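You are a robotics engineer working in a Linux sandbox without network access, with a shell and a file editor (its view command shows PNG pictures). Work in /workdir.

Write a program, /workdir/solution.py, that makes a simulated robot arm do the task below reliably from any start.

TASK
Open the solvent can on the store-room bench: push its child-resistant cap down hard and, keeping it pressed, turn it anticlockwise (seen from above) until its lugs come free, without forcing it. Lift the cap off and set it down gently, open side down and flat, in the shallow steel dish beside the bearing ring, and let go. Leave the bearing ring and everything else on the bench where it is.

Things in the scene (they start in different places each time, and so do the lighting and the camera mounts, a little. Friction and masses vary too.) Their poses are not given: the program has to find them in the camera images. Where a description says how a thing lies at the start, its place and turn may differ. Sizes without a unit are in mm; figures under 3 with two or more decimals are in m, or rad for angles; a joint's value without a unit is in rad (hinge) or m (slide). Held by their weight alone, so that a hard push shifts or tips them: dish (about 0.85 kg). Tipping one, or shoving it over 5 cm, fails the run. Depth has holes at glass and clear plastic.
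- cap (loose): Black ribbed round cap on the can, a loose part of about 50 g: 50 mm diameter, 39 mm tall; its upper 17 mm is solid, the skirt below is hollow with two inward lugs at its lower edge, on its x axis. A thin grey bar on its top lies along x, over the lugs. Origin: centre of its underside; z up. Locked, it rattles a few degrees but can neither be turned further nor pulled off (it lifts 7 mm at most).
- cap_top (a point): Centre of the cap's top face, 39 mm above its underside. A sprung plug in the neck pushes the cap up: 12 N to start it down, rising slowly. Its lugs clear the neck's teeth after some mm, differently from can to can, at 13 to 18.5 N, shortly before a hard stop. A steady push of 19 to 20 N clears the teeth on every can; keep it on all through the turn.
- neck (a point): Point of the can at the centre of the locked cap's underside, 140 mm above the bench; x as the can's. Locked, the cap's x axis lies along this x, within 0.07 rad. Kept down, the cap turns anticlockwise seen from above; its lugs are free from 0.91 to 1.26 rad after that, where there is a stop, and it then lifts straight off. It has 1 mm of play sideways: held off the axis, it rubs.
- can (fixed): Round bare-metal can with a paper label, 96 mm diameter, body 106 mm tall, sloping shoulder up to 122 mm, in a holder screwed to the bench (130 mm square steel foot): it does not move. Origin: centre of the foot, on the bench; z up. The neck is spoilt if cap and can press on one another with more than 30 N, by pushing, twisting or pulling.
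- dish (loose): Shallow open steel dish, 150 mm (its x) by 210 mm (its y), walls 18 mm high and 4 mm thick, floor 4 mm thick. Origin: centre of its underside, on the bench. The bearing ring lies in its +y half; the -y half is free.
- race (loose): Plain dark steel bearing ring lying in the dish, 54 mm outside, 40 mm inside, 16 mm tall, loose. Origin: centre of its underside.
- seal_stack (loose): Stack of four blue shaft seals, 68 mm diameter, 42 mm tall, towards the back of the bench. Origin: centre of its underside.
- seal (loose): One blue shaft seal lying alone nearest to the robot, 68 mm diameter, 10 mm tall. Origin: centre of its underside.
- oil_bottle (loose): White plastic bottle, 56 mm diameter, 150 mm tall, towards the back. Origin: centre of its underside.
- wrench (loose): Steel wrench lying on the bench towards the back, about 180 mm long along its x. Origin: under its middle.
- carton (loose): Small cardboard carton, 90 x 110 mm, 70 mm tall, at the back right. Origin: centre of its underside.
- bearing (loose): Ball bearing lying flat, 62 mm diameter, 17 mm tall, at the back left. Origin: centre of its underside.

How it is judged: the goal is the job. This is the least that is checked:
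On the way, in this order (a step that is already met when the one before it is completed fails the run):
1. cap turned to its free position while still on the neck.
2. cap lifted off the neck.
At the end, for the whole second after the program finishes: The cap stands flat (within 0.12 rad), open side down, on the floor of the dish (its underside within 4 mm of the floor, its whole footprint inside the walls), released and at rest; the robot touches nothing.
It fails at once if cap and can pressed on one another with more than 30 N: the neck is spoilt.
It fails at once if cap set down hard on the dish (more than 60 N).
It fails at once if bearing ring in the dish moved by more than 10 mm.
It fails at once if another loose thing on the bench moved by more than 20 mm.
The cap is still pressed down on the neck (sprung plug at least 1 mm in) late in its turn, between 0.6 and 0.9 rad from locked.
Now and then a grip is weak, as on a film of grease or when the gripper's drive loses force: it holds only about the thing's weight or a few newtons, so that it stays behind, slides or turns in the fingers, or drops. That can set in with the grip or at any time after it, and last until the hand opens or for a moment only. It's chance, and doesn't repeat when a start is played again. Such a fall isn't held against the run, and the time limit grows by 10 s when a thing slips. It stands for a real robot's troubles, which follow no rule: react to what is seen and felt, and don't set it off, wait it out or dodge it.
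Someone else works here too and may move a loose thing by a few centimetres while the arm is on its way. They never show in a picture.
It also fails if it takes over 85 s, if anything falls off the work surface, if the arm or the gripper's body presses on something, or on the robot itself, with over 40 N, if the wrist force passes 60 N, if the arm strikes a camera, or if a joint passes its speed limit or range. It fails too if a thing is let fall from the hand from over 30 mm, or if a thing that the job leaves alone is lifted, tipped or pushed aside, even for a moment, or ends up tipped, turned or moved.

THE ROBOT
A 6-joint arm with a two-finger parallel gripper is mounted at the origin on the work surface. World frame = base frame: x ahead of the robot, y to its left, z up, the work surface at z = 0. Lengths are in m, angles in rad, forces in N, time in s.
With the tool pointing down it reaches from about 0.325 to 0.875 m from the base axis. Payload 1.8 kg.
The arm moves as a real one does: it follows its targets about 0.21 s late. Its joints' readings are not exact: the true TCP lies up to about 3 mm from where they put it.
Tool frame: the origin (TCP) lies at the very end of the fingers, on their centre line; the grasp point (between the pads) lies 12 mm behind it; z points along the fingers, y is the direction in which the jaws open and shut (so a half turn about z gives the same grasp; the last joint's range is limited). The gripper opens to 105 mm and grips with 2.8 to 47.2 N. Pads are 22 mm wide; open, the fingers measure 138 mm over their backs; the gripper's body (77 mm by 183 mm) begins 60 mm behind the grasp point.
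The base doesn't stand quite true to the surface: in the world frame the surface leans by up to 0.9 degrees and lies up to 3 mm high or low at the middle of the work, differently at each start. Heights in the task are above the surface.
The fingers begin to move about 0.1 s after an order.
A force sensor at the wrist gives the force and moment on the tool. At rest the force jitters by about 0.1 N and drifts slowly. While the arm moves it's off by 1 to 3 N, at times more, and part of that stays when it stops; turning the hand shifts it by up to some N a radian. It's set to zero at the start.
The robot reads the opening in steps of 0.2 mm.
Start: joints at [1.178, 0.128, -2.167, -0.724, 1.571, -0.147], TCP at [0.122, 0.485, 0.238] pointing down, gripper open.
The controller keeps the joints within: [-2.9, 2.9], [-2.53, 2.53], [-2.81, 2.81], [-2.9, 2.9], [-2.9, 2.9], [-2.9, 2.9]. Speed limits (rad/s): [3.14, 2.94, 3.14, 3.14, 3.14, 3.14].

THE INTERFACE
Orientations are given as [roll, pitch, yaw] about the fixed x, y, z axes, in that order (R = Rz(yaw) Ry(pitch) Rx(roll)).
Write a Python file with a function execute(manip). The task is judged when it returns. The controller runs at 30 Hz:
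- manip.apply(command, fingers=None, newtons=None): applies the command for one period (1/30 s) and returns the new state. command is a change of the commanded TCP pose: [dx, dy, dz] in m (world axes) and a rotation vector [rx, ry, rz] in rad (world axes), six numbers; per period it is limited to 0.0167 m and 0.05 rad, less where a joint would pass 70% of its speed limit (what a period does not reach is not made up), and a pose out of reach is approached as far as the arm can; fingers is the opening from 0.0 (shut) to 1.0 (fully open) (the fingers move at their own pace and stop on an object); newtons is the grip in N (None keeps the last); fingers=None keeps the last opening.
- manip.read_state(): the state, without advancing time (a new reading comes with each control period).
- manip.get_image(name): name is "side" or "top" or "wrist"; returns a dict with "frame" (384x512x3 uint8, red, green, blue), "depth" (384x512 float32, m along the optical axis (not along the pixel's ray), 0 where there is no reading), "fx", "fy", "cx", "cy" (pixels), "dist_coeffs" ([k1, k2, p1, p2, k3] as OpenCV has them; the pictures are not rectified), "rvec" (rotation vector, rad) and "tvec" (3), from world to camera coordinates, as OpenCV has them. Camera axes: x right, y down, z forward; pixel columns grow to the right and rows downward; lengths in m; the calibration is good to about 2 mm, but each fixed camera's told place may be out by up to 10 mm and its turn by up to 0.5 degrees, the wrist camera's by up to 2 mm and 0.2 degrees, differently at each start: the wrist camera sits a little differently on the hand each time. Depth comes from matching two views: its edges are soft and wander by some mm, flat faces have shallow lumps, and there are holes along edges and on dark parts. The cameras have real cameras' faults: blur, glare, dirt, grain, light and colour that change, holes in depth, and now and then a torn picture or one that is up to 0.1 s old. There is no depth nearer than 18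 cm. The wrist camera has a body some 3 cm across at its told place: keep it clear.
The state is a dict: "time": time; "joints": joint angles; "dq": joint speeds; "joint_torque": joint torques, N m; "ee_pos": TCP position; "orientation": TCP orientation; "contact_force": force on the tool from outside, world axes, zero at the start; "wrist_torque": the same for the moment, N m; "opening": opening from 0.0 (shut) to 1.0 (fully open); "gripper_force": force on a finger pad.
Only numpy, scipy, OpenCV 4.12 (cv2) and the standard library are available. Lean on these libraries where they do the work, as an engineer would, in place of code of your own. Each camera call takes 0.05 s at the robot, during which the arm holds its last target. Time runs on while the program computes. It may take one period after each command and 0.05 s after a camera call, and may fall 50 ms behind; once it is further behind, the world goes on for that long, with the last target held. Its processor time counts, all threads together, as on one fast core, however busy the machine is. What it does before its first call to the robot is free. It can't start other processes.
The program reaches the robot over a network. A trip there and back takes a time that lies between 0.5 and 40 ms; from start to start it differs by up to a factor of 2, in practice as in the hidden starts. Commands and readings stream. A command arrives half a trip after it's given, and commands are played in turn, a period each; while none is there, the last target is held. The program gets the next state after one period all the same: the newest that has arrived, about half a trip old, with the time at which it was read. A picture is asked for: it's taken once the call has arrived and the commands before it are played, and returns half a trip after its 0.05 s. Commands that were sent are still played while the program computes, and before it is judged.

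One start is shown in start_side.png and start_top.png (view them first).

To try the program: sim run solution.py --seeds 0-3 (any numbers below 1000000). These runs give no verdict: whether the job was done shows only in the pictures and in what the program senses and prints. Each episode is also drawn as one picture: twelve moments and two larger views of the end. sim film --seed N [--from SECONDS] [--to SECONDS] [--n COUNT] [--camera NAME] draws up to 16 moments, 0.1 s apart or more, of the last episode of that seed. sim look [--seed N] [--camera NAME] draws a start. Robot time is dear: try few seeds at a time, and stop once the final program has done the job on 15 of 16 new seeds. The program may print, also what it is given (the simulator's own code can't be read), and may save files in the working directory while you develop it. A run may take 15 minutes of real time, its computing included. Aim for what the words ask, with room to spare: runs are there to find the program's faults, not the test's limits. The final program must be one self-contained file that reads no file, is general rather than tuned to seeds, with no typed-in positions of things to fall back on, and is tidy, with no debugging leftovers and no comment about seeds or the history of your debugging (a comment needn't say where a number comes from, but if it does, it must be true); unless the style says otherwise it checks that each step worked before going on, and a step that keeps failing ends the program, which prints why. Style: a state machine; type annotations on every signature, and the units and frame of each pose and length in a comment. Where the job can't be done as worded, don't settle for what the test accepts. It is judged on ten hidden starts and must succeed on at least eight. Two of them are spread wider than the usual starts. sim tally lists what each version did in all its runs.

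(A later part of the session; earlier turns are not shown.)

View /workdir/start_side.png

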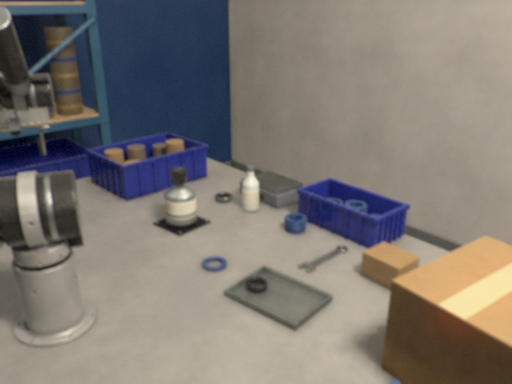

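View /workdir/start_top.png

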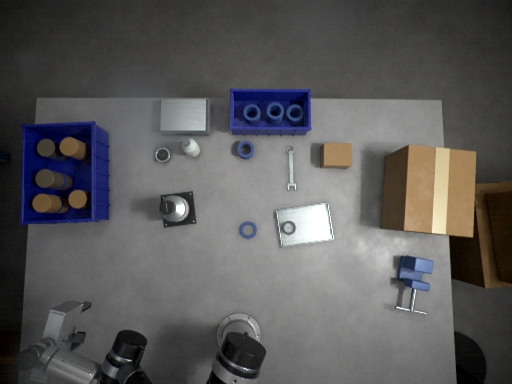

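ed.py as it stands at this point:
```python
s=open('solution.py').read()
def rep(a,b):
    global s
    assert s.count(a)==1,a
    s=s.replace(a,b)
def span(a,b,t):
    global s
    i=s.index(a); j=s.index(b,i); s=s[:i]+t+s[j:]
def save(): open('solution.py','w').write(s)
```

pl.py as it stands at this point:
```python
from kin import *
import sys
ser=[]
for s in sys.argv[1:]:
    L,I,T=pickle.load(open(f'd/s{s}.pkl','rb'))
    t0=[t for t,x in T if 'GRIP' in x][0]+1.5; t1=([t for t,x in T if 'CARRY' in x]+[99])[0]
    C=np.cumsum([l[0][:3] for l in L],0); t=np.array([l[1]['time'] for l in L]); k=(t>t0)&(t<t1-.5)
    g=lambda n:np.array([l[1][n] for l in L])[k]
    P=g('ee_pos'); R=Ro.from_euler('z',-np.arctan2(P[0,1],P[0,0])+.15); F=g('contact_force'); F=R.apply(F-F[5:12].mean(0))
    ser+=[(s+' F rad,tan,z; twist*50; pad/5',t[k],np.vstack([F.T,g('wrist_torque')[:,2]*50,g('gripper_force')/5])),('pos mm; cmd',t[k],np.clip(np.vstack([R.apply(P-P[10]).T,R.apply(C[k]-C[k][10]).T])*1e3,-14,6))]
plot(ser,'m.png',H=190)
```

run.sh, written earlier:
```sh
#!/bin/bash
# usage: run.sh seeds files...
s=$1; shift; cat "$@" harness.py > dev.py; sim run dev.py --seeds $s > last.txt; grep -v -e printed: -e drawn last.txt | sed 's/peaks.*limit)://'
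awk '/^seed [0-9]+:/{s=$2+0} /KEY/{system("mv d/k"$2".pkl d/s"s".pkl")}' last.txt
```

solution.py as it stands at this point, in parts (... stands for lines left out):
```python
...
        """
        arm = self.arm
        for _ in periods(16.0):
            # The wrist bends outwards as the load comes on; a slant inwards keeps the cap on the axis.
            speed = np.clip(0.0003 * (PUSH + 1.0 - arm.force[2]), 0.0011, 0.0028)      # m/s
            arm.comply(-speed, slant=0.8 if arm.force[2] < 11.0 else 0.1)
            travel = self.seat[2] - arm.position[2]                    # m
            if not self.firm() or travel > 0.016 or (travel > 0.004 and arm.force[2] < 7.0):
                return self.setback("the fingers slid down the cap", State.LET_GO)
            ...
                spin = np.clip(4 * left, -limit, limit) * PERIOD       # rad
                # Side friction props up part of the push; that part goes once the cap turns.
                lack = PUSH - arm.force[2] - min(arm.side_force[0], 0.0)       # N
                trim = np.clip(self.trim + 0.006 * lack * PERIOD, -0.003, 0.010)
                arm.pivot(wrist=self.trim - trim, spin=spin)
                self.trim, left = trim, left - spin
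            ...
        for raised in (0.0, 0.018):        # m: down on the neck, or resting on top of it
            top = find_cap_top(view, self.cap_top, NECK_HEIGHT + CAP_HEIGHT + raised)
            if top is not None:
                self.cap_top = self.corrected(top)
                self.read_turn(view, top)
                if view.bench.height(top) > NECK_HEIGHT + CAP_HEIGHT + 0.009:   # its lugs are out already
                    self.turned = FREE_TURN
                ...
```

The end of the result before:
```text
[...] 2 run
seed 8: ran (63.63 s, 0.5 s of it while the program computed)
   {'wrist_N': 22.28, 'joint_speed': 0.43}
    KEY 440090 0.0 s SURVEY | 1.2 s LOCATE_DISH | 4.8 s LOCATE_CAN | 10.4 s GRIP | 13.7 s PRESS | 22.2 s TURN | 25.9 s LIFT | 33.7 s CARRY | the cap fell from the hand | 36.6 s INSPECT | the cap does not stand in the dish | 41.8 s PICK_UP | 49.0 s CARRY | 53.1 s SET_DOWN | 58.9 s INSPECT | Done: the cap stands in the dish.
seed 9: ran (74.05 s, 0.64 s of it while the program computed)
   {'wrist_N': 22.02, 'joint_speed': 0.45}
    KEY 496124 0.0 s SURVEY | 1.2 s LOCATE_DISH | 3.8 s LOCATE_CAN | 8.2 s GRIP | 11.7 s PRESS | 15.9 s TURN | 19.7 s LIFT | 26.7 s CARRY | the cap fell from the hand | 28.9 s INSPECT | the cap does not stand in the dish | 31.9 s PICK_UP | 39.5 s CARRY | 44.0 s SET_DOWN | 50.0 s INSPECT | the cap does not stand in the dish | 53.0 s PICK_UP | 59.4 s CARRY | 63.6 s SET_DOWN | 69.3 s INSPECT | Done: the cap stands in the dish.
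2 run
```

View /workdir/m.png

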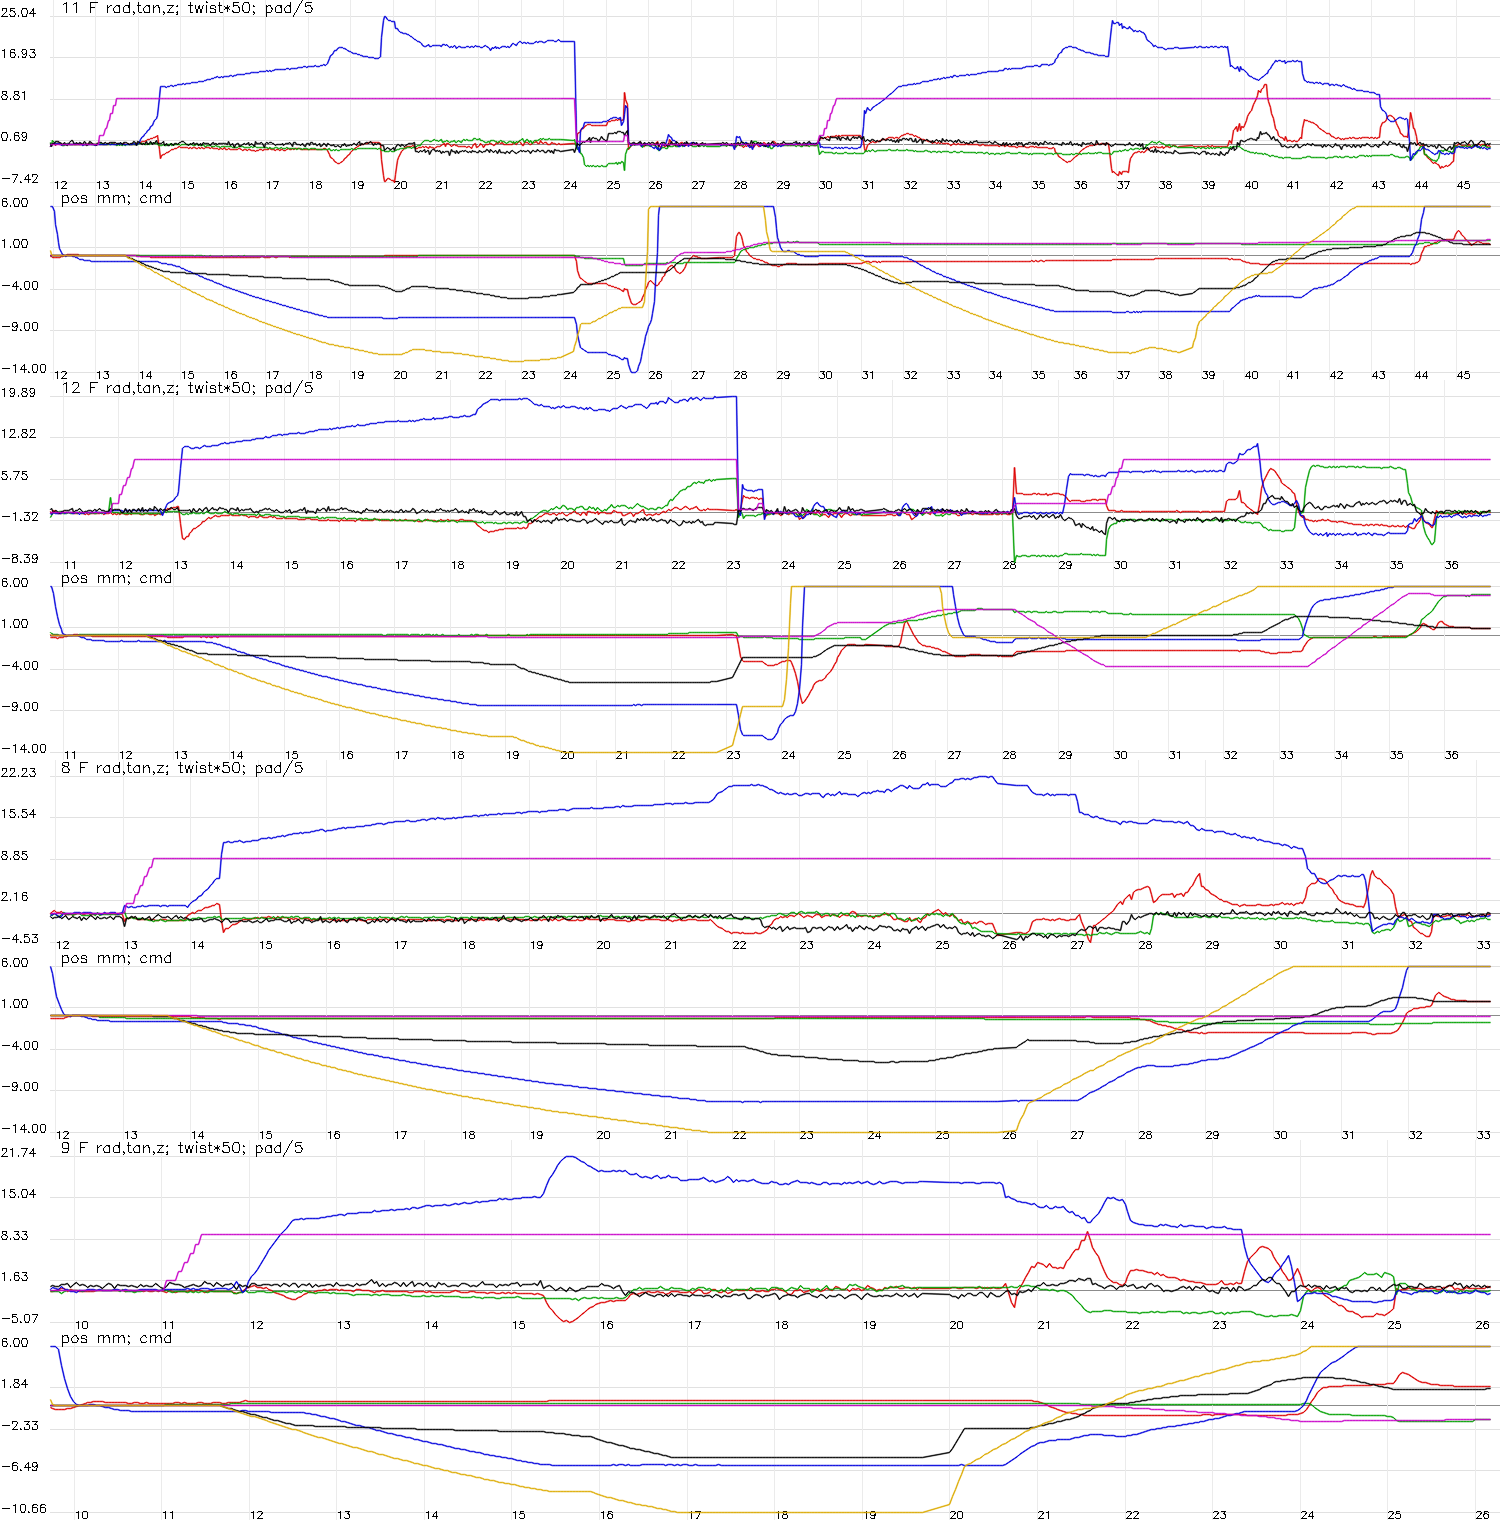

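```bash
cd /workdir; python3 - <<'E'
from ed import *
span("            # The wrist bends outwards","            travel = self.seat",'''            speed = np.clip(0.00028 * (PUSH + 0.5 - arm.force[2]), 0.0011, 0.0028)     # m/s
            # The wrist bends outwards as the load comes on; a slant inwards keeps the cap on the axis.
            # Once the spring moves, giving way to small side forces would only stall the shoulder.
            arm.comply(-speed, tolerate=0.7 if arm.force[2] < 13.0 else 5.5,
                       slant=0.8 if arm.force[2] < 11.0 else 0.15)
''')
rep("-0.003, 0.010)","-0.003, 0.014)")
rep("self.cap_top = self.corrected(top)\n","self.cap_top[2] = top[2]\n")
save()
E
sed -n '345,$p' solution.py > o.txt; head -c 29000 o.txt
```

```bash
cd /workdir; tail -c +29001 o.txt; ./run.sh 11-14 solution.py; python3 pl.py 11 12 13 14
```

View /workdir/m.png

```text

def fit_cap(points: Array, bench: Bench) -> Cap:
    """Fit the cap's envelope to world points (m); the axis points to the higher of its ends."""
    def cap_of(q: Array) -> Cap:           # centre (m, world), then the axis's bearing and elevation (rad)
        return Cap(q[:3], np.r_[rot2(q[3]) @ [np.cos(q[4]), 0], np.sin(q[4])])

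    def misfit(q: Array) -> Array:         # m
        cap = cap_of(q)
        return np.r_[cap.distance(points), 10 * min(bench.height(cap.centre) - cap.half_height(), 0)]

    points = points[::len(points) // 250 + 1]
    middle, top = points[:, :2].mean(axis=0), np.percentile(points[:, 2], 90)
    starts = [np.r_[middle, top - CAP_HEIGHT / 2, 0, 1.5]]
    starts += [np.r_[middle, top - CAP_RADIUS, angle, 0] for angle in np.arange(4) * np.pi / 4]
    fits = [least_squares(misfit, start, loss="soft_l1", f_scale=0.001, x_scale=[1, 1, 1, 40, 40], max_nfev=20)
            for start in starts]
    cap = cap_of(min(fits, key=lambda fit: fit.cost).x)
    return Cap(cap.centre, cap.axis * np.copysign(1, cap.axis[2]))


def find_loose_cap(view: View, before: View) -> Optional[Cap]:
    """The cap in a wrist view: a lump of its size where the first top view showed nothing tall."""
    cell = 0.003                           # m
    heights = view.height_map(MAP_LOW, MAP_HIGH, cell)
    lumps, _ = ndimage.label(ndimage.binary_closing(heights > 0.026, np.ones((3, 3))), np.ones((3, 3)))
    for cells in ndimage.value_indices(lumps, ignore_value=0).values():
        middle, sides, _ = cv2.minAreaRect(np.float32(np.transpose(cells)))
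        short, long = cell * (np.sort(sides) + 1)                      # m
        if not (0.033 < short < 0.062 and 0.042 < long < 0.074 and np.nanmax(heights[cells]) < 0.085):
            continue
        middle = MAP_LOW + cell * np.array(middle)
        earlier = before.heights[np.linalg.norm(before.points[:, :2] - middle, axis=1) < 0.025]
        if np.sum(earlier > 0.028) < 0.25 * len(earlier):
            near = np.linalg.norm(view.points[:, :2] - middle, axis=1) < 0.037
            return fit_cap(view.points[near & (view.heights > 0.026)], view.bench)
    return None


# ---------------------------------------------------------------- the arm

class Abort(Exception):
    """The job cannot go on; the message says why."""


def periods(seconds: float) -> range:
    """The control periods in a time (s)."""
    return range(round(seconds / PERIOD))


def ease(steps: int) -> Array:
    """Smooth progress, 0 to 1, after each of a number of periods."""
    return (1 - np.cos(np.pi * np.arange(1, steps + 1) / steps)) / 2


def bearing(point: Array) -> float:
    """World yaw (rad) of a world point (m) as seen from the base."""
    return float(np.arctan2(point[1], point[0]))


def to_polar(position: Array, rotation: Rotation) -> Array:
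    """World TCP pose as radius (m), bearing (rad), z (m), yaw less bearing and xy lean (rad)."""
    lean = Rotation.align_vectors([rotation.apply([0, 0, 1])], [[0, 0, -1]])[0]
    yaw = bearing((lean.inv() * rotation).apply([1, 0, 0]))
    return np.r_[np.hypot(*position[:2]), bearing(position), position[2],
                 wrap(yaw - bearing(position)), lean.as_rotvec()[:2]]


def from_polar(polar: Array) -> tuple[Array, Rotation]:
    """Inverse of to_polar: world TCP position (m) and orientation."""
    radius, angle, z, yaw, *lean = polar
    return (np.r_[rot2(angle) @ [radius, 0], z],
            Rotation.from_rotvec([*lean, 0]) * Rotation.from_euler("xyz", [np.pi, 0, yaw + angle]))


def within_reach(position: Array, rotation: Rotation) -> bool:
    """Whether a low world TCP pose (m) keeps the last joint in range and the wrist off the bench."""
    radius, angle, _, yaw, *_ = to_polar(position, rotation)
    outwards = (rotation.apply([0, 0, -1])[:2] @ rot2(angle))[0]       # sine of the lean away from the base
    return abs(yaw) < 2.2 and outwards > -0.35 and REACH[0] < radius + 0.3 * outwards < REACH[1] - 0.03


def clearance(points: Array, position: Array, rotation: Rotation) -> float:
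    """Least distance (m) from world points (m) to the hand at a world TCP pose (m)."""
    # Centre and half size, m, tool frame.
    boxes = [([0, 0, -0.036], [0.012, CLEAR_GAP / 2 + 0.017, 0.036]),  # fingers
             ([0, 0, -0.172], [0.039, 0.092, 0.100]),                  # body
             ([0.06, 0.008, -0.165], [0.035, 0.025, 0.030])]           # camera
    local = (points - position) @ rotation.as_matrix()
    return min(np.linalg.norm(np.maximum(np.abs(local - centre) - half, 0), axis=1).min(initial=1.0)
               for centre, half in boxes)


class Arm:
    """Motion, grip and force sensing on top of the robot's 30 Hz interface."""

    def __init__(self, manip: Any) -> None:
        self.manip = manip
        self.state = manip.read_state()
        self.target = self.position                # m, world: commanded TCP position
        self.target_rotation = self.rotation       # world: commanded TCP orientation
        self.force_zero = np.zeros(3)              # N, world axes
        self.twist_zero = 0.0                      # N m about world z

    @property
    def position(self) -> Array:
        """TCP position, m, world."""
        return np.array(self.state["ee_pos"], float)

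    @property
    def rotation(self) -> Rotation:
        """TCP orientation, world."""
        return Rotation.from_euler("xyz", self.state["orientation"])

    @property
    def yaw(self) -> float:
        """World yaw of the tool's x, rad."""
        return float(self.state["orientation"][2])

    @property
    def force(self) -> Array:
        """Force on the tool since the last tare, N, world axes."""
        return self.state["contact_force"] - self.force_zero

    @property
    def side_force(self) -> Array:
        """The part of the force (N) square to the tool: along the arm outwards, and across it."""
        axis = self.rotation.apply([0, 0, -1])
        return (self.force - axis * (self.force @ axis))[:2] @ rot2(self.state["joints"][0])

    @property
    def twist(self) -> float:
        """Moment on the tool about world z since the last tare, N m."""
        return self.state["wrist_torque"][2] - self.twist_zero

    @property
    def gap(self) -> float:
        """Distance between the pads, m."""
        return self.state["opening"] * FULL_OPENING

    def step(self, shift: Array = np.zeros(3), turn: Array = np.zeros(3)) -> None:
        """One period: change the target by a shift (m) and a rotation vector (rad), world axes."""
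        self.state = self.manip.apply(np.r_[shift, turn])
        self.target = self.target + shift
        self.target_rotation = Rotation.from_rotvec(turn) * self.target_rotation

    def aim(self, position: Array, rotation: Rotation) -> None:
        """One period: set the target to a nearby world TCP pose (m)."""
        self.step(position - self.target, (rotation * self.target_rotation.inv()).as_rotvec())

    def halt(self) -> None:
        """Take back whatever part of the command the arm has not followed."""
        self.aim(self.position, self.rotation)

    def wait(self, seconds: float) -> None:
        for _ in periods(seconds):
            self.step()

    def tare(self) -> None:
        """Take the present wrist force and twist for zero."""
        readings = []
        for _ in periods(0.2):
            self.step()
            readings.append(np.r_[self.state["contact_force"], self.state["wrist_torque"][2]])
        mean = np.mean(readings, axis=0)
        self.force_zero, self.twist_zero = mean[:3], mean[3]

    def jaws(self, gap: float, newtons: float) -> None:
        """Order a distance between the pads (m) and a grip (N)."""
        self.state = self.manip.apply(np.zeros(6), fingers=gap / FULL_OPENING, newtons=newtons)

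    def open(self, gap: float) -> None:
        """Open the jaws to a gap (m)."""
        self.jaws(gap, LIGHT_GRIP)
        for _ in periods(3.0):
            self.step()
            if abs(self.gap - gap) < 0.003:
                return
        raise Abort("the jaws do not open")

    def move(self, position: Array, rotation: Rotation, speed: float = 0.25, settle: bool = True,
             proceed: Callable[[], bool] = lambda: True) -> bool:
        """Swing round the base to a world TCP pose (m) at a mean speed (m/s).

        Stops short and returns False as soon as `proceed` does.
        """
        start = to_polar(self.target, self.target_rotation)
        change = to_polar(position, rotation) - start
        turn = np.hypot(max(abs(change[3]), abs(change[1] + change[3])), np.hypot(*change[4:]))   # rad
        seconds = max(np.linalg.norm(position - self.target) / speed, turn / 0.88, 0.5)
        before = self.force
        for progress in ease(round(seconds / PERIOD)):
            self.aim(*from_polar(start + progress * change))
            if np.linalg.norm(self.force - before) > BUMP:
                self.halt()
                raise Abort("the hand ran into something")
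            if not proceed():
                self.settle()
                return False
        if settle:
            self.settle()
        return True

    def settle(self) -> None:
        """Wait until the arm is at rest, and take that pose for its target."""
        self.wait(0.4)
        for _ in periods(0.7):
            if np.abs(self.state["dq"]).max() < 0.006:                 # rad/s
                break
            self.step()
        self.target, self.target_rotation = self.position, self.rotation

    def comply(self, climb: float, tolerate: float = 0.7, slant: float = 0.0) -> None:
        """One period of climbing (m/s) along the tool's axis.

        The hand gives way to the side force beyond `tolerate` (N), and climbs more slowly under it.
        Across the arm more is tolerated: the base joint sticks, and would only be wound up.
        `slant` adds that share of the climb as motion away from the base.
        """
        axis = self.target_rotation.apply([0, 0, -1])
        side = self.side_force
        excess = np.abs(side) - [tolerate, max(tolerate, 3.0)]
        give = np.sign(side) * np.clip([0.0006, 0.001] * excess, 0, 0.005)     # m/s, along and across the arm
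        climb /= 1 + (np.linalg.norm(side) / 6.0) ** 3
        sideways = rot2(self.state["joints"][0]) @ (give + [slant * climb, 0])  # m/s, world xy
        self.step((np.r_[sideways, 0] + climb * axis) * PERIOD)

    def pivot(self, shoulder: float = 0.0, wrist: float = 0.0, spin: float = 0.0) -> None:
        """One period of single joints' turns (rad), which leaves the other joints at rest.

        `shoulder` and `wrist` raise the hand; `spin` turns it anticlockwise about its own axis.
        """
        along, across = np.c_[rot2(self.state["joints"][0]).T, [0, 0]]         # unit vectors, world
        wrist_joint = self.target + WRIST_JOINT[0] * along + [0, 0, WRIST_JOINT[1]]   # m, world
        lever = shoulder * (self.target - SHOULDER_JOINT) + wrist * (self.target - wrist_joint)
        self.step(np.cross(lever, across),
                  spin * self.target_rotation.apply([0, 0, -1]) - (shoulder + wrist) * across)


# ---------------------------------------------------------------- the job

class State(Enum):
    SURVEY = auto()
    LOCATE_DISH = auto()
    LOCATE_CAN = auto()
    GRIP = auto()
    PRESS = auto()
    TURN = auto()
    LIFT = auto()
    CARRY = auto()
    SET_DOWN = auto()
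    INSPECT = auto()
    LET_GO = auto()
    PICK_UP = auto()
    DONE = auto()


@dataclass
class Hold:
    """How the cap sits in the hand."""
    centre: Array                          # m, tool frame: middle of the cap
    axis: Array                            # unit vector to its top, tool frame
    lean: float                            # rad about the tool's y with which it is to be set down


class Job:
    """The state machine: each state is a method that checks its work and returns the next state."""

    MAX_VISITS = 5

    overview: View                         # top camera, before the cap is moved
    can_guesses: list[Array]               # m, world xy
    dish_guesses: list[Array]              # m, world xy
    dish: Dish
    surroundings: View                     # latest wide wrist view of where the hand is to go down
    camera_error: Array                    # m, xy, in axes that turn with the tool's yaw: seen less true place
    cap_top: Array                         # m, world: centre of the cap's top while it is on the neck
    locked_yaw: float                      # rad, world, modulo pi: the bar of the locked cap
    seat: Array                            # m, world: TCP when the cap was gripped on the neck
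    hold: Hold
    set_yaw: float                         # rad, world: yaw of the tool for setting the cap down
    loose_cap: Cap                         # its axis points to its top

    def __init__(self, manip: Any) -> None:
        self.manip = manip
        self.arm = Arm(manip)
        self.bench = Bench(np.zeros(3))
        self.turned = 0.0                  # rad of the cap from locked, anticlockwise
        self.trim = 0.0                    # rad by which the wrist joint is wound down to keep the push on
        self.left_axis = np.zeros(3)       # unit vector (world) to the cap's top as just set down, else zero
        self.trouble = ""

    def run(self) -> None:
        actions: dict[State, Callable[[], State]] = {
            State.SURVEY: self.survey, State.LOCATE_DISH: self.locate_dish, State.LOCATE_CAN: self.locate_can,
            State.GRIP: self.grip, State.PRESS: self.press, State.TURN: self.turn, State.LIFT: self.lift,
            State.CARRY: self.carry, State.SET_DOWN: self.set_down, State.INSPECT: self.inspect,
            State.LET_GO: self.let_go, State.PICK_UP: self.pick_up}
        visits: Counter[State] = Counter()
        state = State.SURVEY
        while state is not State.DONE:
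            visits[state] += 1
            if visits[state] > self.MAX_VISITS:
                raise Abort(f"{self.trouble}, after {self.MAX_VISITS} tries at {state.name}")
            print(f"{self.arm.state['time']:5.1f} s  {state.name}")
            state = actions[state]()

    # ---- helpers

    def setback(self, why: str, then: State) -> State:
        """Report a failed check and pass on the state that deals with it."""
        self.trouble = why
        print(f"         {why}")
        return then

    def holding(self) -> bool:
        """Whether the cap keeps the jaws apart."""
        return CAP_HEIGHT - 0.005 < self.arm.gap < 2 * CAP_RADIUS + 0.005

    def firm(self) -> bool:
        """Whether the cap is held with about the grip that was ordered."""
        return self.holding() and self.arm.state["gripper_force"] > 0.7 * FIRM_GRIP

    def close_on_cap(self) -> bool:
        """Close lightly, let the hand centre itself, then tighten; True if the grip is firm."""
        arm = self.arm
        arm.tare()
        arm.jaws(0.0, LIGHT_GRIP)
        for _ in periods(2.0):
            arm.comply(0.0)
            touching = self.holding() and arm.state["gripper_force"] > 0.5 * LIGHT_GRIP
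            if touching and np.linalg.norm(arm.force[:2]) < 0.75 * LIGHT_GRIP:
                break
        for newtons in np.linspace(LIGHT_GRIP, FIRM_GRIP, 6):
            arm.jaws(0.0, newtons)
            for _ in periods(1.0):
                arm.comply(0.0)
                if np.linalg.norm(arm.force[:2]) < LIGHT_GRIP:
                    break
        arm.wait(0.2)
        return self.firm()

    def slacken(self) -> None:
        """Take back the wrist's trim and give the shoulder a head start, so that a push ends without a spike."""
        shoulder = 0.006 if self.arm.force[2] > 12.0 else 0.0          # rad
        steps = periods(0.2)
        for _ in steps:
            self.arm.pivot(shoulder / len(steps), self.trim / len(steps))
        self.trim = 0.0

    def rise(self, height: float) -> None:
        """Take the TCP straight up to at least a height (m)."""
        arm = self.arm
        if self.bench.height(arm.target) < height - 0.01:
            arm.move(self.bench.point(arm.target, height), arm.target_rotation, 0.18, settle=False)

    def look_from(self, xy: Array, height: float, yaw: float) -> View:
        """Wrist view with the TCP at a height (m) over world xy (m), at a world yaw (rad)."""
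        radius = np.hypot(*xy[:2])
        xy = xy[:2] * np.clip(radius, REACH[0] + 0.01, REACH[1] - 0.06) / radius
        self.arm.move(self.bench.point(xy, height), self.bench.tool_down(yaw))
        return View(self.manip, "wrist")

    def corrected(self, seen: Array) -> Array:
        """A world point (m) in the present wrist view, freed of the camera's mounting error."""
        return seen - np.r_[rot2(self.arm.yaw) @ self.camera_error, 0]

    def read_turn(self, view: View, top: Array) -> None:
        """Update the cap's turn from its bar, if that shows; `top` is its top centre (m, world)."""
        bar = find_bar(view, top)
        if bar is not None:
            self.turned = wrap(bar - self.locked_yaw - FREE_TURN / 2, np.pi) + FREE_TURN / 2

    def obstacles(self, xy: Array, above: float) -> Array:
        """World points (m) around world xy (m) on and under things higher than `above` (m)."""
        wide, near = self.overview, self.surroundings
        points = np.vstack([wide.points[wide.solid & (wide.heights > 0.06) & (wide.heights < TRAVEL_HEIGHT)],
                            near.points[near.solid & (near.heights > above)][::4]])
        points = points[np.linalg.norm(points[:, :2] - xy[:2], axis=1) < 0.28]
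        points = points[::len(points) // 2000 + 1]
        under = np.vstack([points - [0, 0, 0.05], points - [0, 0, 0.10]])
        return np.vstack([points, under[self.bench.height(under) > 0.03]])

    def rest_pose(self, spot: Array, yaw: float) -> tuple[Array, Rotation]:
        """World TCP pose (m) at a world yaw (rad) with the held cap on the dish's floor at world xy (m)."""
        rotation = self.bench.tool_down(yaw) * Rotation.from_euler("y", self.hold.lean)
        height = DISH_FLOOR + Cap(np.zeros(3), rotation.apply(self.hold.axis)).half_height()
        return self.bench.point(spot, height) - rotation.apply(self.hold.centre), rotation

    def choose_set_yaw(self) -> float:
        """World yaw (rad) for setting down: room around the hand, and the camera facing away from the base."""
        spot = self.dish.free_spot()
        points = self.obstacles(spot, 0.03)
        options = []
        for offset in np.linspace(-2.1, 2.1, 29):
            pose = self.rest_pose(spot, bearing(spot) + offset)
            if within_reach(*pose):
                # A leaning hand is best off leaning sideways, where the arm is free both ways.
                awkward = abs(abs(offset) - np.pi / 2) if self.hold.lean else abs(offset)
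                awkward += 0.5 * abs(offset - wrap(self.arm.yaw - bearing(self.arm.position)))
                room = clearance(points, *pose)
                if room > 0.005:
                    options.append((min(room, 0.04) - 0.005 * awkward, bearing(spot) + offset))
        if not options:
            raise Abort("the hand cannot get at the dish")
        return max(options)[1]

    def search_cap(self) -> Optional[Cap]:
        """Look for the loose cap below the hand, then more widely; `surroundings` is its close view."""
        arm = self.arm
        here = arm.position[:2]
        view = self.look_from(here - rot2(arm.yaw) @ [0.02, 0], TRAVEL_HEIGHT, arm.yaw)
        cap = find_loose_cap(view, self.overview)
        for angle in bearing(here) + np.array([0.0, -0.6, 0.6]):       # rad, world
            if cap is None:
                view = self.look_from(rot2(angle) @ [np.hypot(*here) - 0.05, 0], 0.36, angle)
                cap = find_loose_cap(view, self.overview)
        if cap is not None and np.linalg.norm(self.bench.point(cap.centre, TRAVEL_HEIGHT) - arm.position) > 0.11:
            view = self.look_from(cap.centre, TRAVEL_HEIGHT, bearing(cap.centre))
            cap = find_loose_cap(view, self.overview)
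        self.surroundings = view
        return cap

    def top_direction(self, cap: Cap) -> Array:
        """Unit vector (world) to the closed end of a cap that has just been found."""
        if cap.axis[2] > 0.7:
            return cap.axis if cap.shows_top(self.surroundings) else -cap.axis
        if abs(cap.axis @ self.left_axis) > 0.9:
            return cap.axis * np.sign(cap.axis @ self.left_axis)
        # On its side: look at the end further from the base, from aslant and past the fingers.
        if cap.axis[2] < 0.2 and cap.axis[:2] @ cap.centre[:2] < 0:
            cap = Cap(cap.centre, -cap.axis)
        place = cap.centre[:2] + rot2(bearing(cap.axis)) @ [0.19, 0]
        yaw = bearing(place) + wrap(bearing(cap.axis) + np.pi / 2 - bearing(place), np.pi)
        return cap.axis if cap.shows_top(self.look_from(place, LOOK_HEIGHT, yaw)) else -cap.axis

    def grasps(self, cap: Cap) -> Iterator[tuple[Array, Rotation]]:
        """World TCP poses (m) that take a loose cap across its diameter or, on its side, by its ends."""
        on_end = abs(cap.axis[2]) > np.cos(0.15)
        yaws = bearing(cap.centre) + np.linspace(-2, 2, 15) if on_end else bearing(cap.axis) + np.array([0, np.pi])
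        pads = cap.centre + 0.005 * (cap.axis if cap.axis[2] > -0.7 else -cap.axis)
        for yaw, lean, higher in product(yaws, np.radians([0, -20, 20, -33, 33, -45, 45]), (0, 0.007)):
            rotation = self.bench.tool_down(yaw) * Rotation.from_euler("y", lean)
            yield pads + rotation.apply([0, 0, PAD_CENTRE - higher]), rotation
        if abs(cap.axis[2]) < 0.2:
            for yaw in yaws + np.pi / 2:   # fingertips at the axis, so that a pad meets the open end's rim
                yield cap.centre + [0, 0, 0.002], self.bench.tool_down(yaw)

    # ---- states

    def survey(self) -> State:
        """Find the can and the dish roughly with the fixed cameras."""
        self.overview = View(self.manip, "top")
        self.can_guesses = guess_cans(self.overview)
        self.dish_guesses = guess_dishes([self.overview, View(self.manip, "side")])
        self.rise(LOOK_HEIGHT + 0.025)
        return State.LOCATE_DISH

    def locate_dish(self) -> State:
        """Measure the dish and the ring with the wrist camera while the hand is still empty."""
        for guess in self.dish_guesses:
            view = self.look_from(guess - rot2(bearing(guess)) @ [0.02, 0], LOOK_HEIGHT + 0.015, bearing(guess))
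            dish = find_dish(view, guess, None)
            if dish is not None:
                self.dish, self.surroundings, self.bench = dish, view, view.bench
                return State.LOCATE_CAN
        return self.setback("no dish in sight", State.SURVEY)

    def locate_can(self) -> State:
        """Measure the cap at two yaws of the hand; the difference gives the camera's mounting error."""
        for rough in self.can_guesses:
            guess, tops, yaws, bars = rough, [], [], []
            for offset in (0.7, -0.6):     # rad from the bearing; the turn starts at the second
                view = self.look_from(guess, LOOK_HEIGHT, bearing(guess) + offset)
                top = find_cap_top(view, guess, NECK_HEIGHT + CAP_HEIGHT)
                if top is None:
                    break
                guess = top[:2]
                tops.append(top)
                yaws.append(self.arm.yaw)
                bars.append(find_bar(view, top))
            bars = [bar for bar in bars if bar is not None]
            if len(tops) == 2 and bars and np.linalg.norm(tops[1] - tops[0]) < 0.007:
                self.camera_error = np.linalg.solve(rot2(yaws[1]) - rot2(yaws[0]), (tops[1] - tops[0])[:2])
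                self.cap_top, self.locked_yaw = self.corrected(tops[1]), bars[-1]
                self.overview.points[:, :2] += self.cap_top[:2] - rough    # the top camera's error
                return State.GRIP
        return self.setback("no capped can in sight", State.SURVEY)

    def grip(self) -> State:
        """Take hold of the cap on the neck."""
        arm = self.arm
        arm.move(self.cap_top - GRIP_DEPTH * self.bench.up, self.bench.tool_down(arm.yaw), 0.07)
        if not self.close_on_cap():
            return self.setback("the grip is weak", State.LET_GO)
        self.seat = arm.position
        self.hold = Hold(np.array([0, 0, CAP_HEIGHT / 2 - GRIP_DEPTH]), np.array([0, 0, -1.0]), 0.0)
        return State.LIFT if abs(self.turned - FREE_TURN) < 0.08 else State.PRESS

    def press(self) -> State:
        """Push the cap down to its stop in one unbroken, slowing stroke.

        A shoulder that has come to rest sticks, and would start again with a jerk of some 10 N.
        """
        arm = self.arm
        for _ in periods(16.0):
            speed = np.clip(0.00028 * (PUSH + 0.5 - arm.force[2]), 0.0011, 0.0028)     # m/s
            # The wrist bends outwards as the load comes on; a slant inwards keeps the cap on the axis.
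            # Once the spring moves, giving way to small side forces would only stall the shoulder.
            arm.comply(-speed, tolerate=0.7 if arm.force[2] < 13.0 else 5.5,
                       slant=0.8 if arm.force[2] < 11.0 else 0.15)
            travel = self.seat[2] - arm.position[2]                    # m
            if not self.firm() or travel > 0.016 or (travel > 0.004 and arm.force[2] < 7.0):
                return self.setback("the fingers slid down the cap", State.LET_GO)
            if arm.force[2] > PUSH - 0.2:
                for _ in periods(0.4):
                    arm.comply(0.0, tolerate=3.0)
                return State.TURN
        return self.setback("the push did not build up", State.LET_GO)

    def turn(self) -> State:
        """Turn the pressed cap to the middle of its free range, and see that its bar came along.

        The push is kept on with the wrist joint alone, which has the least friction.
        """
        arm = self.arm
        start_yaw, start_turn = arm.yaw, self.turned
        left = FREE_TURN - self.turned     # rad still to be commanded
        for count in periods(9.0):
            if arm.force[2] > MAX_PUSH:
                arm.pivot(shoulder=0.02 * PERIOD)
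            elif np.abs(arm.side_force).max() > 6.0:
                arm.comply(0.0, tolerate=3.0)
            else:
                limit = min(0.4, 0.4 * count * PERIOD)                 # rad/s, slow where the teeth are
                spin = np.clip(4 * left, -limit, limit) * PERIOD       # rad
                # Side friction props up part of the push; that part goes once the cap turns.
                lack = PUSH - arm.force[2] - min(arm.side_force[0], 0.0)       # N
                trim = np.clip(self.trim + 0.006 * lack * PERIOD, -0.003, 0.014)
                arm.pivot(wrist=self.trim - trim, spin=spin)
                self.trim, left = trim, left - spin
            self.turned = start_turn + wrap(arm.yaw - start_yaw)
            if not self.firm() or arm.force[2] < 10.0:
                return self.setback("the cap slipped in the turn", State.LET_GO)
            if abs(arm.twist) > MAX_TWIST:
                for _ in periods(0.1):
                    arm.pivot(spin=np.sign(arm.twist) * PERIOD)
                return self.setback("the cap resists the turn", State.LET_GO)
            if abs(self.turned - FREE_TURN) < 0.015:
                break
        self.read_turn(View(self.manip, "wrist"), arm.position + GRIP_DEPTH * self.bench.up)
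        if abs(self.turned - FREE_TURN) > 0.08:
            return self.setback("the cap did not follow the hand", State.LET_GO)
        return State.LIFT

    def lift(self) -> State:
        """Let the plug's spring out and draw the cap off the neck, without pulling."""
        arm = self.arm
        self.slacken()
        for _ in periods(16.0):
            rise = self.bench.height(arm.position) + GRIP_DEPTH - CAP_HEIGHT - NECK_HEIGHT   # m above locked
            if rise > 0.027:
                self.rise(TRAVEL_HEIGHT)
                if not self.holding():
                    return self.setback("the cap stayed behind", State.LET_GO)
                return State.CARRY
            unloading = 1.5 < arm.force[2] < 11.0                      # the wrist springs sideways here
            arm.comply(0.003 if unloading else 0.005 if rise < 0.006 else 0.014)
            if arm.force[2] < -7.0:
                arm.halt()
                return self.setback("the cap is caught on the neck", State.LET_GO)
            if not self.holding() or (rise < 0.012 and not self.firm()):
                return self.setback("the grip went weak on the neck", State.LET_GO)
        return self.setback("the cap rubs on the neck", State.LET_GO)

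    def carry(self) -> State:
        """Bring the cap down over the dish in stages, looking each time whether the dish has moved."""
        arm = self.arm
        self.set_yaw = self.choose_set_yaw()
        for he
```

```text
ight in (TRAVEL_HEIGHT, 0.07, 0.07, 0.07):               # m, TCP
            high, spot = height == TRAVEL_HEIGHT, self.dish.free_spot()
            arm.move(self.bench.point(spot, height), self.bench.tool_down(self.set_yaw),
                     0.2 if high else 0.12, proceed=self.holding)
            view = View(self.manip, "wrist")
            arm.step()
            if not self.holding():
                return self.setback("the cap fell from the hand", State.INSPECT)
            dish = find_dish(view, self.dish.centre, self.dish)
            if dish is None:
                break
            self.dish = dish
            if high:
                self.surroundings, self.bench = view, view.bench
                self.set_yaw = self.choose_set_yaw()
                if abs(wrap(self.set_yaw - arm.yaw)) > 0.2:
                    arm.move(arm.target, self.bench.tool_down(self.set_yaw), settle=False, proceed=self.holding)
            elif np.linalg.norm(dish.free_spot() - spot) < 0.012:
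                return State.SET_DOWN
        self.rise(TRAVEL_HEIGHT)
        return self.setback("the dish is not where it was seen", State.CARRY)

    def set_down(self) -> State:
        """Lower the cap until the floor is felt, let go and draw the fingers back."""
        arm = self.arm
        rest, rotation = self.rest_pose(self.dish.free_spot(), self.set_yaw)
        # The slow part starts high enough for a cap that has slid down to the fingertips.
        arm.move(rest + [0, 0, GRIP_DEPTH + 0.003], rotation, 0.05, proceed=self.holding)
        arm.tare()
        felt = 0                           # periods in a row
        for _ in periods(8.0):
            if not self.holding():
                return self.setback("the cap fell from the hand", State.INSPECT)
            above = arm.position[2] - rest[2]                          # m
            felt = felt + 1 if arm.force[2] > (4.0 if above > 0.006 else 2.5) else 0
            if felt >= 2 or above < -0.006:                            # a weak grip slides instead of pressing
                break
            arm.step(np.array([0, 0, -PERIOD * (0.014 if above > 0.009 else 0.005)]))
        else:
            self.rise(TRAVEL_HEIGHT)
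            return self.setback("the cap did not reach the dish's floor", State.CARRY)
        arm.halt()
        arm.jaws(0.0, LIGHT_GRIP)
        arm.wait(0.2)
        arm.open(CLEAR_GAP)
        self.left_axis = rotation.apply(self.hold.axis)
        arm.move(arm.target + rotation.apply([0, 0, -0.045]), rotation, 0.06, settle=False)
        return State.INSPECT

    def inspect(self) -> State:
        """Find the loose cap; the job is done if it stands flat on the dish's floor, top up."""
        self.rise(TRAVEL_HEIGHT)
        self.arm.open(FULL_OPENING)
        cap = self.search_cap()
        if cap is None:
            return self.setback("the cap is not to be seen on the bench", State.LET_GO)
        self.bench = self.surroundings.bench
        self.dish = find_dish(self.surroundings, self.dish.centre, self.dish) or self.dish
        inside = rim_distance(self.dish.local(cap.centre)) < -CAP_RADIUS
        on_floor = abs(self.bench.height(cap.centre) - CAP_HEIGHT / 2 - DISH_FLOOR) < 0.003
        self.loose_cap = Cap(self.corrected(cap.centre), self.top_direction(cap))
        if inside and on_floor and self.loose_cap.axis @ self.bench.up > np.cos(0.08):
            return State.DONE
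        return self.setback("the cap does not stand in the dish", State.PICK_UP)

    def let_go(self) -> State:
        """Ease off the push, open the hand and see how the cap now sits on the neck."""
        arm = self.arm
        self.slacken()
        for _ in periods(6.0):
            if arm.force[2] < 4.0:
                break
            arm.comply(0.005)
        arm.open(FULL_OPENING)
        self.rise(TRAVEL_HEIGHT)
        yaw = bearing(self.cap_top) - 0.6 + np.clip(self.turned, 0, FREE_TURN)
        view = self.look_from(self.cap_top, LOOK_HEIGHT, yaw)
        for raised in (0.0, 0.018):        # m: down on the neck, or resting on top of it
            top = find_cap_top(view, self.cap_top, NECK_HEIGHT + CAP_HEIGHT + raised)
            if top is not None:
                self.cap_top[2] = top[2]
                self.read_turn(view, top)
                if view.bench.height(top) > NECK_HEIGHT + CAP_HEIGHT + 0.009:   # its lugs are out already
                    self.turned = FREE_TURN
                return State.GRIP
        return self.setback("the cap is not on the neck", State.INSPECT)

    def pick_up(self) -> State:
        """Pick the loose cap up with a grasp that is clear of everything else.

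        One that is not top up is taken with the hand leaning one way, to be set down leaning the
        other: a quarter turn that stands up a lying cap, and lays down one that is upside down.
        """
        arm, cap = self.arm, self.loose_cap
        points = self.obstacles(cap.centre, 0.009)
        points = points[cap.distance(np.c_[points[:, :2], np.maximum(points[:, 2], cap.centre[2])]) > 0.006]
        tall = points[self.bench.height(points) > 0.06]
        options = []
        for position, rotation in self.grasps(cap):
            if not within_reach(position, rotation):
                continue
            room = min(clearance(points, position, rotation), clearance(tall, position, rotation) - 0.01)
            if room < 0.002:
                continue
            axis = rotation.inv().apply(cap.axis)
            upright = np.arctan2(axis[0], -axis[2]) if abs(axis[1]) < 0.5 else 0.0     # rad of lean
            hold = Hold(rotation.inv().apply(cap.centre - position), axis,
                        0.0 if abs(upright) < 0.15 else np.clip(upright, -0.8, 0.8))
            tilt_left = np.arccos(np.clip(-axis[2], -1, 1)) - abs(hold.lean)           # rad from top up
            effort = (rotation * arm.rotation.inv()).magnitude() + abs(hold.lean)      # rad
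            options.append((30 * min(room, 0.008) - tilt_left - 0.06 * effort - 10 * position[2],
                            position, rotation, hold))
        if not options:
            raise Abort("the cap lies where the hand cannot get at it")
        _, position, rotation, self.hold = max(options, key=lambda option: option[0])

        arm.jaws(CLEAR_GAP, LIGHT_GRIP)
        arm.move(self.bench.point(position, TRAVEL_HEIGHT), rotation, settle=False)
        arm.move(position + [0, 0, 0.045], rotation, 0.15, settle=False)
        arm.tare()
        if not arm.move(position, rotation, 0.035, proceed=lambda: np.linalg.norm(arm.force) < 5.0):
            return self.setback("the fingers met something beside the cap", State.INSPECT)
        self.left_axis = np.zeros(3)
        self.surroundings.disregard(cap.centre, 0.04)
        if not self.close_on_cap():
            arm.open(CLEAR_GAP)
            return self.setback("the grip on the loose cap is weak", State.INSPECT)
        self.rise(TRAVEL_HEIGHT)
        if not self.holding():
            return self.setback("the cap stayed behind", State.INSPECT)
        return State.CARRY


def execute(manip: Any) -> None:
    cv2.setNumThreads(1)
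    try:
        Job(manip).run()
        print("Done: the cap stands in the dish.")
    except Abort as reason:
        print(f"Stopped: {reason}.")
seed 11: ran (46.23 s, 0.39 s of it while the program computed)
   {'wrist_N': 22.41, 'joint_speed': 0.42}
    KEY 421950 0.0 s SURVEY | 1.2 s LOCATE_DISH | 4.8 s LOCATE_CAN | 10.4 s GRIP | 13.7 s PRESS | 19.9 s TURN | 23.7 s LIFT | 30.9 s CARRY | 36.9 s SET_DOWN | 42.2 s INSPECT | Done: the cap stands in the dish.
seed 12: ran (46.95 s, 0.42 s of it while the program computed)
   {'wrist_N': 26.46, 'joint_speed': 0.43}
    KEY 620547 0.0 s SURVEY | 1.2 s LOCATE_DISH | 4.3 s LOCATE_CAN | 9.2 s GRIP | 12.5 s PRESS | 20.1 s TURN | 26.2 s LIFT | 32.8 s CARRY | 37.7 s SET_DOWN | 43.0 s INSPECT | Done: the cap stands in the dish.
seed 13: ran (47.52 s, 0.35 s of it while the program computed)
   {'wrist_N': 21.43, 'joint_speed': 0.42}
    KEY 724102 0.0 s SURVEY | 1.2 s LOCATE_DISH | 3.4 s LOCATE_CAN | 8.4 s GRIP | 11.8 s PRESS | 21.1 s TURN | 24.9 s LIFT | 32.8 s CARRY | 37.8 s SET_DOWN | 43.5 s INSPECT | Done: the cap stands in the dish.
seed 14: ran (44.19 s, 0.39 s of it while the program computed)
   {'wrist_N': 22.35, 'joint_speed': 0.42}
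    KEY 688005 0.0 s SURVEY | 1.2 s LOCATE_DISH | 5.3 s LOCATE_CAN | 10.6 s GRIP | 14.0 s PRESS | 18.5 s TURN | 22.2 s LIFT | 29.2 s CARRY | 34.7 s SET_DOWN | 40.2 s INSPECT | Done: the cap stands in the dish.
4 run
```

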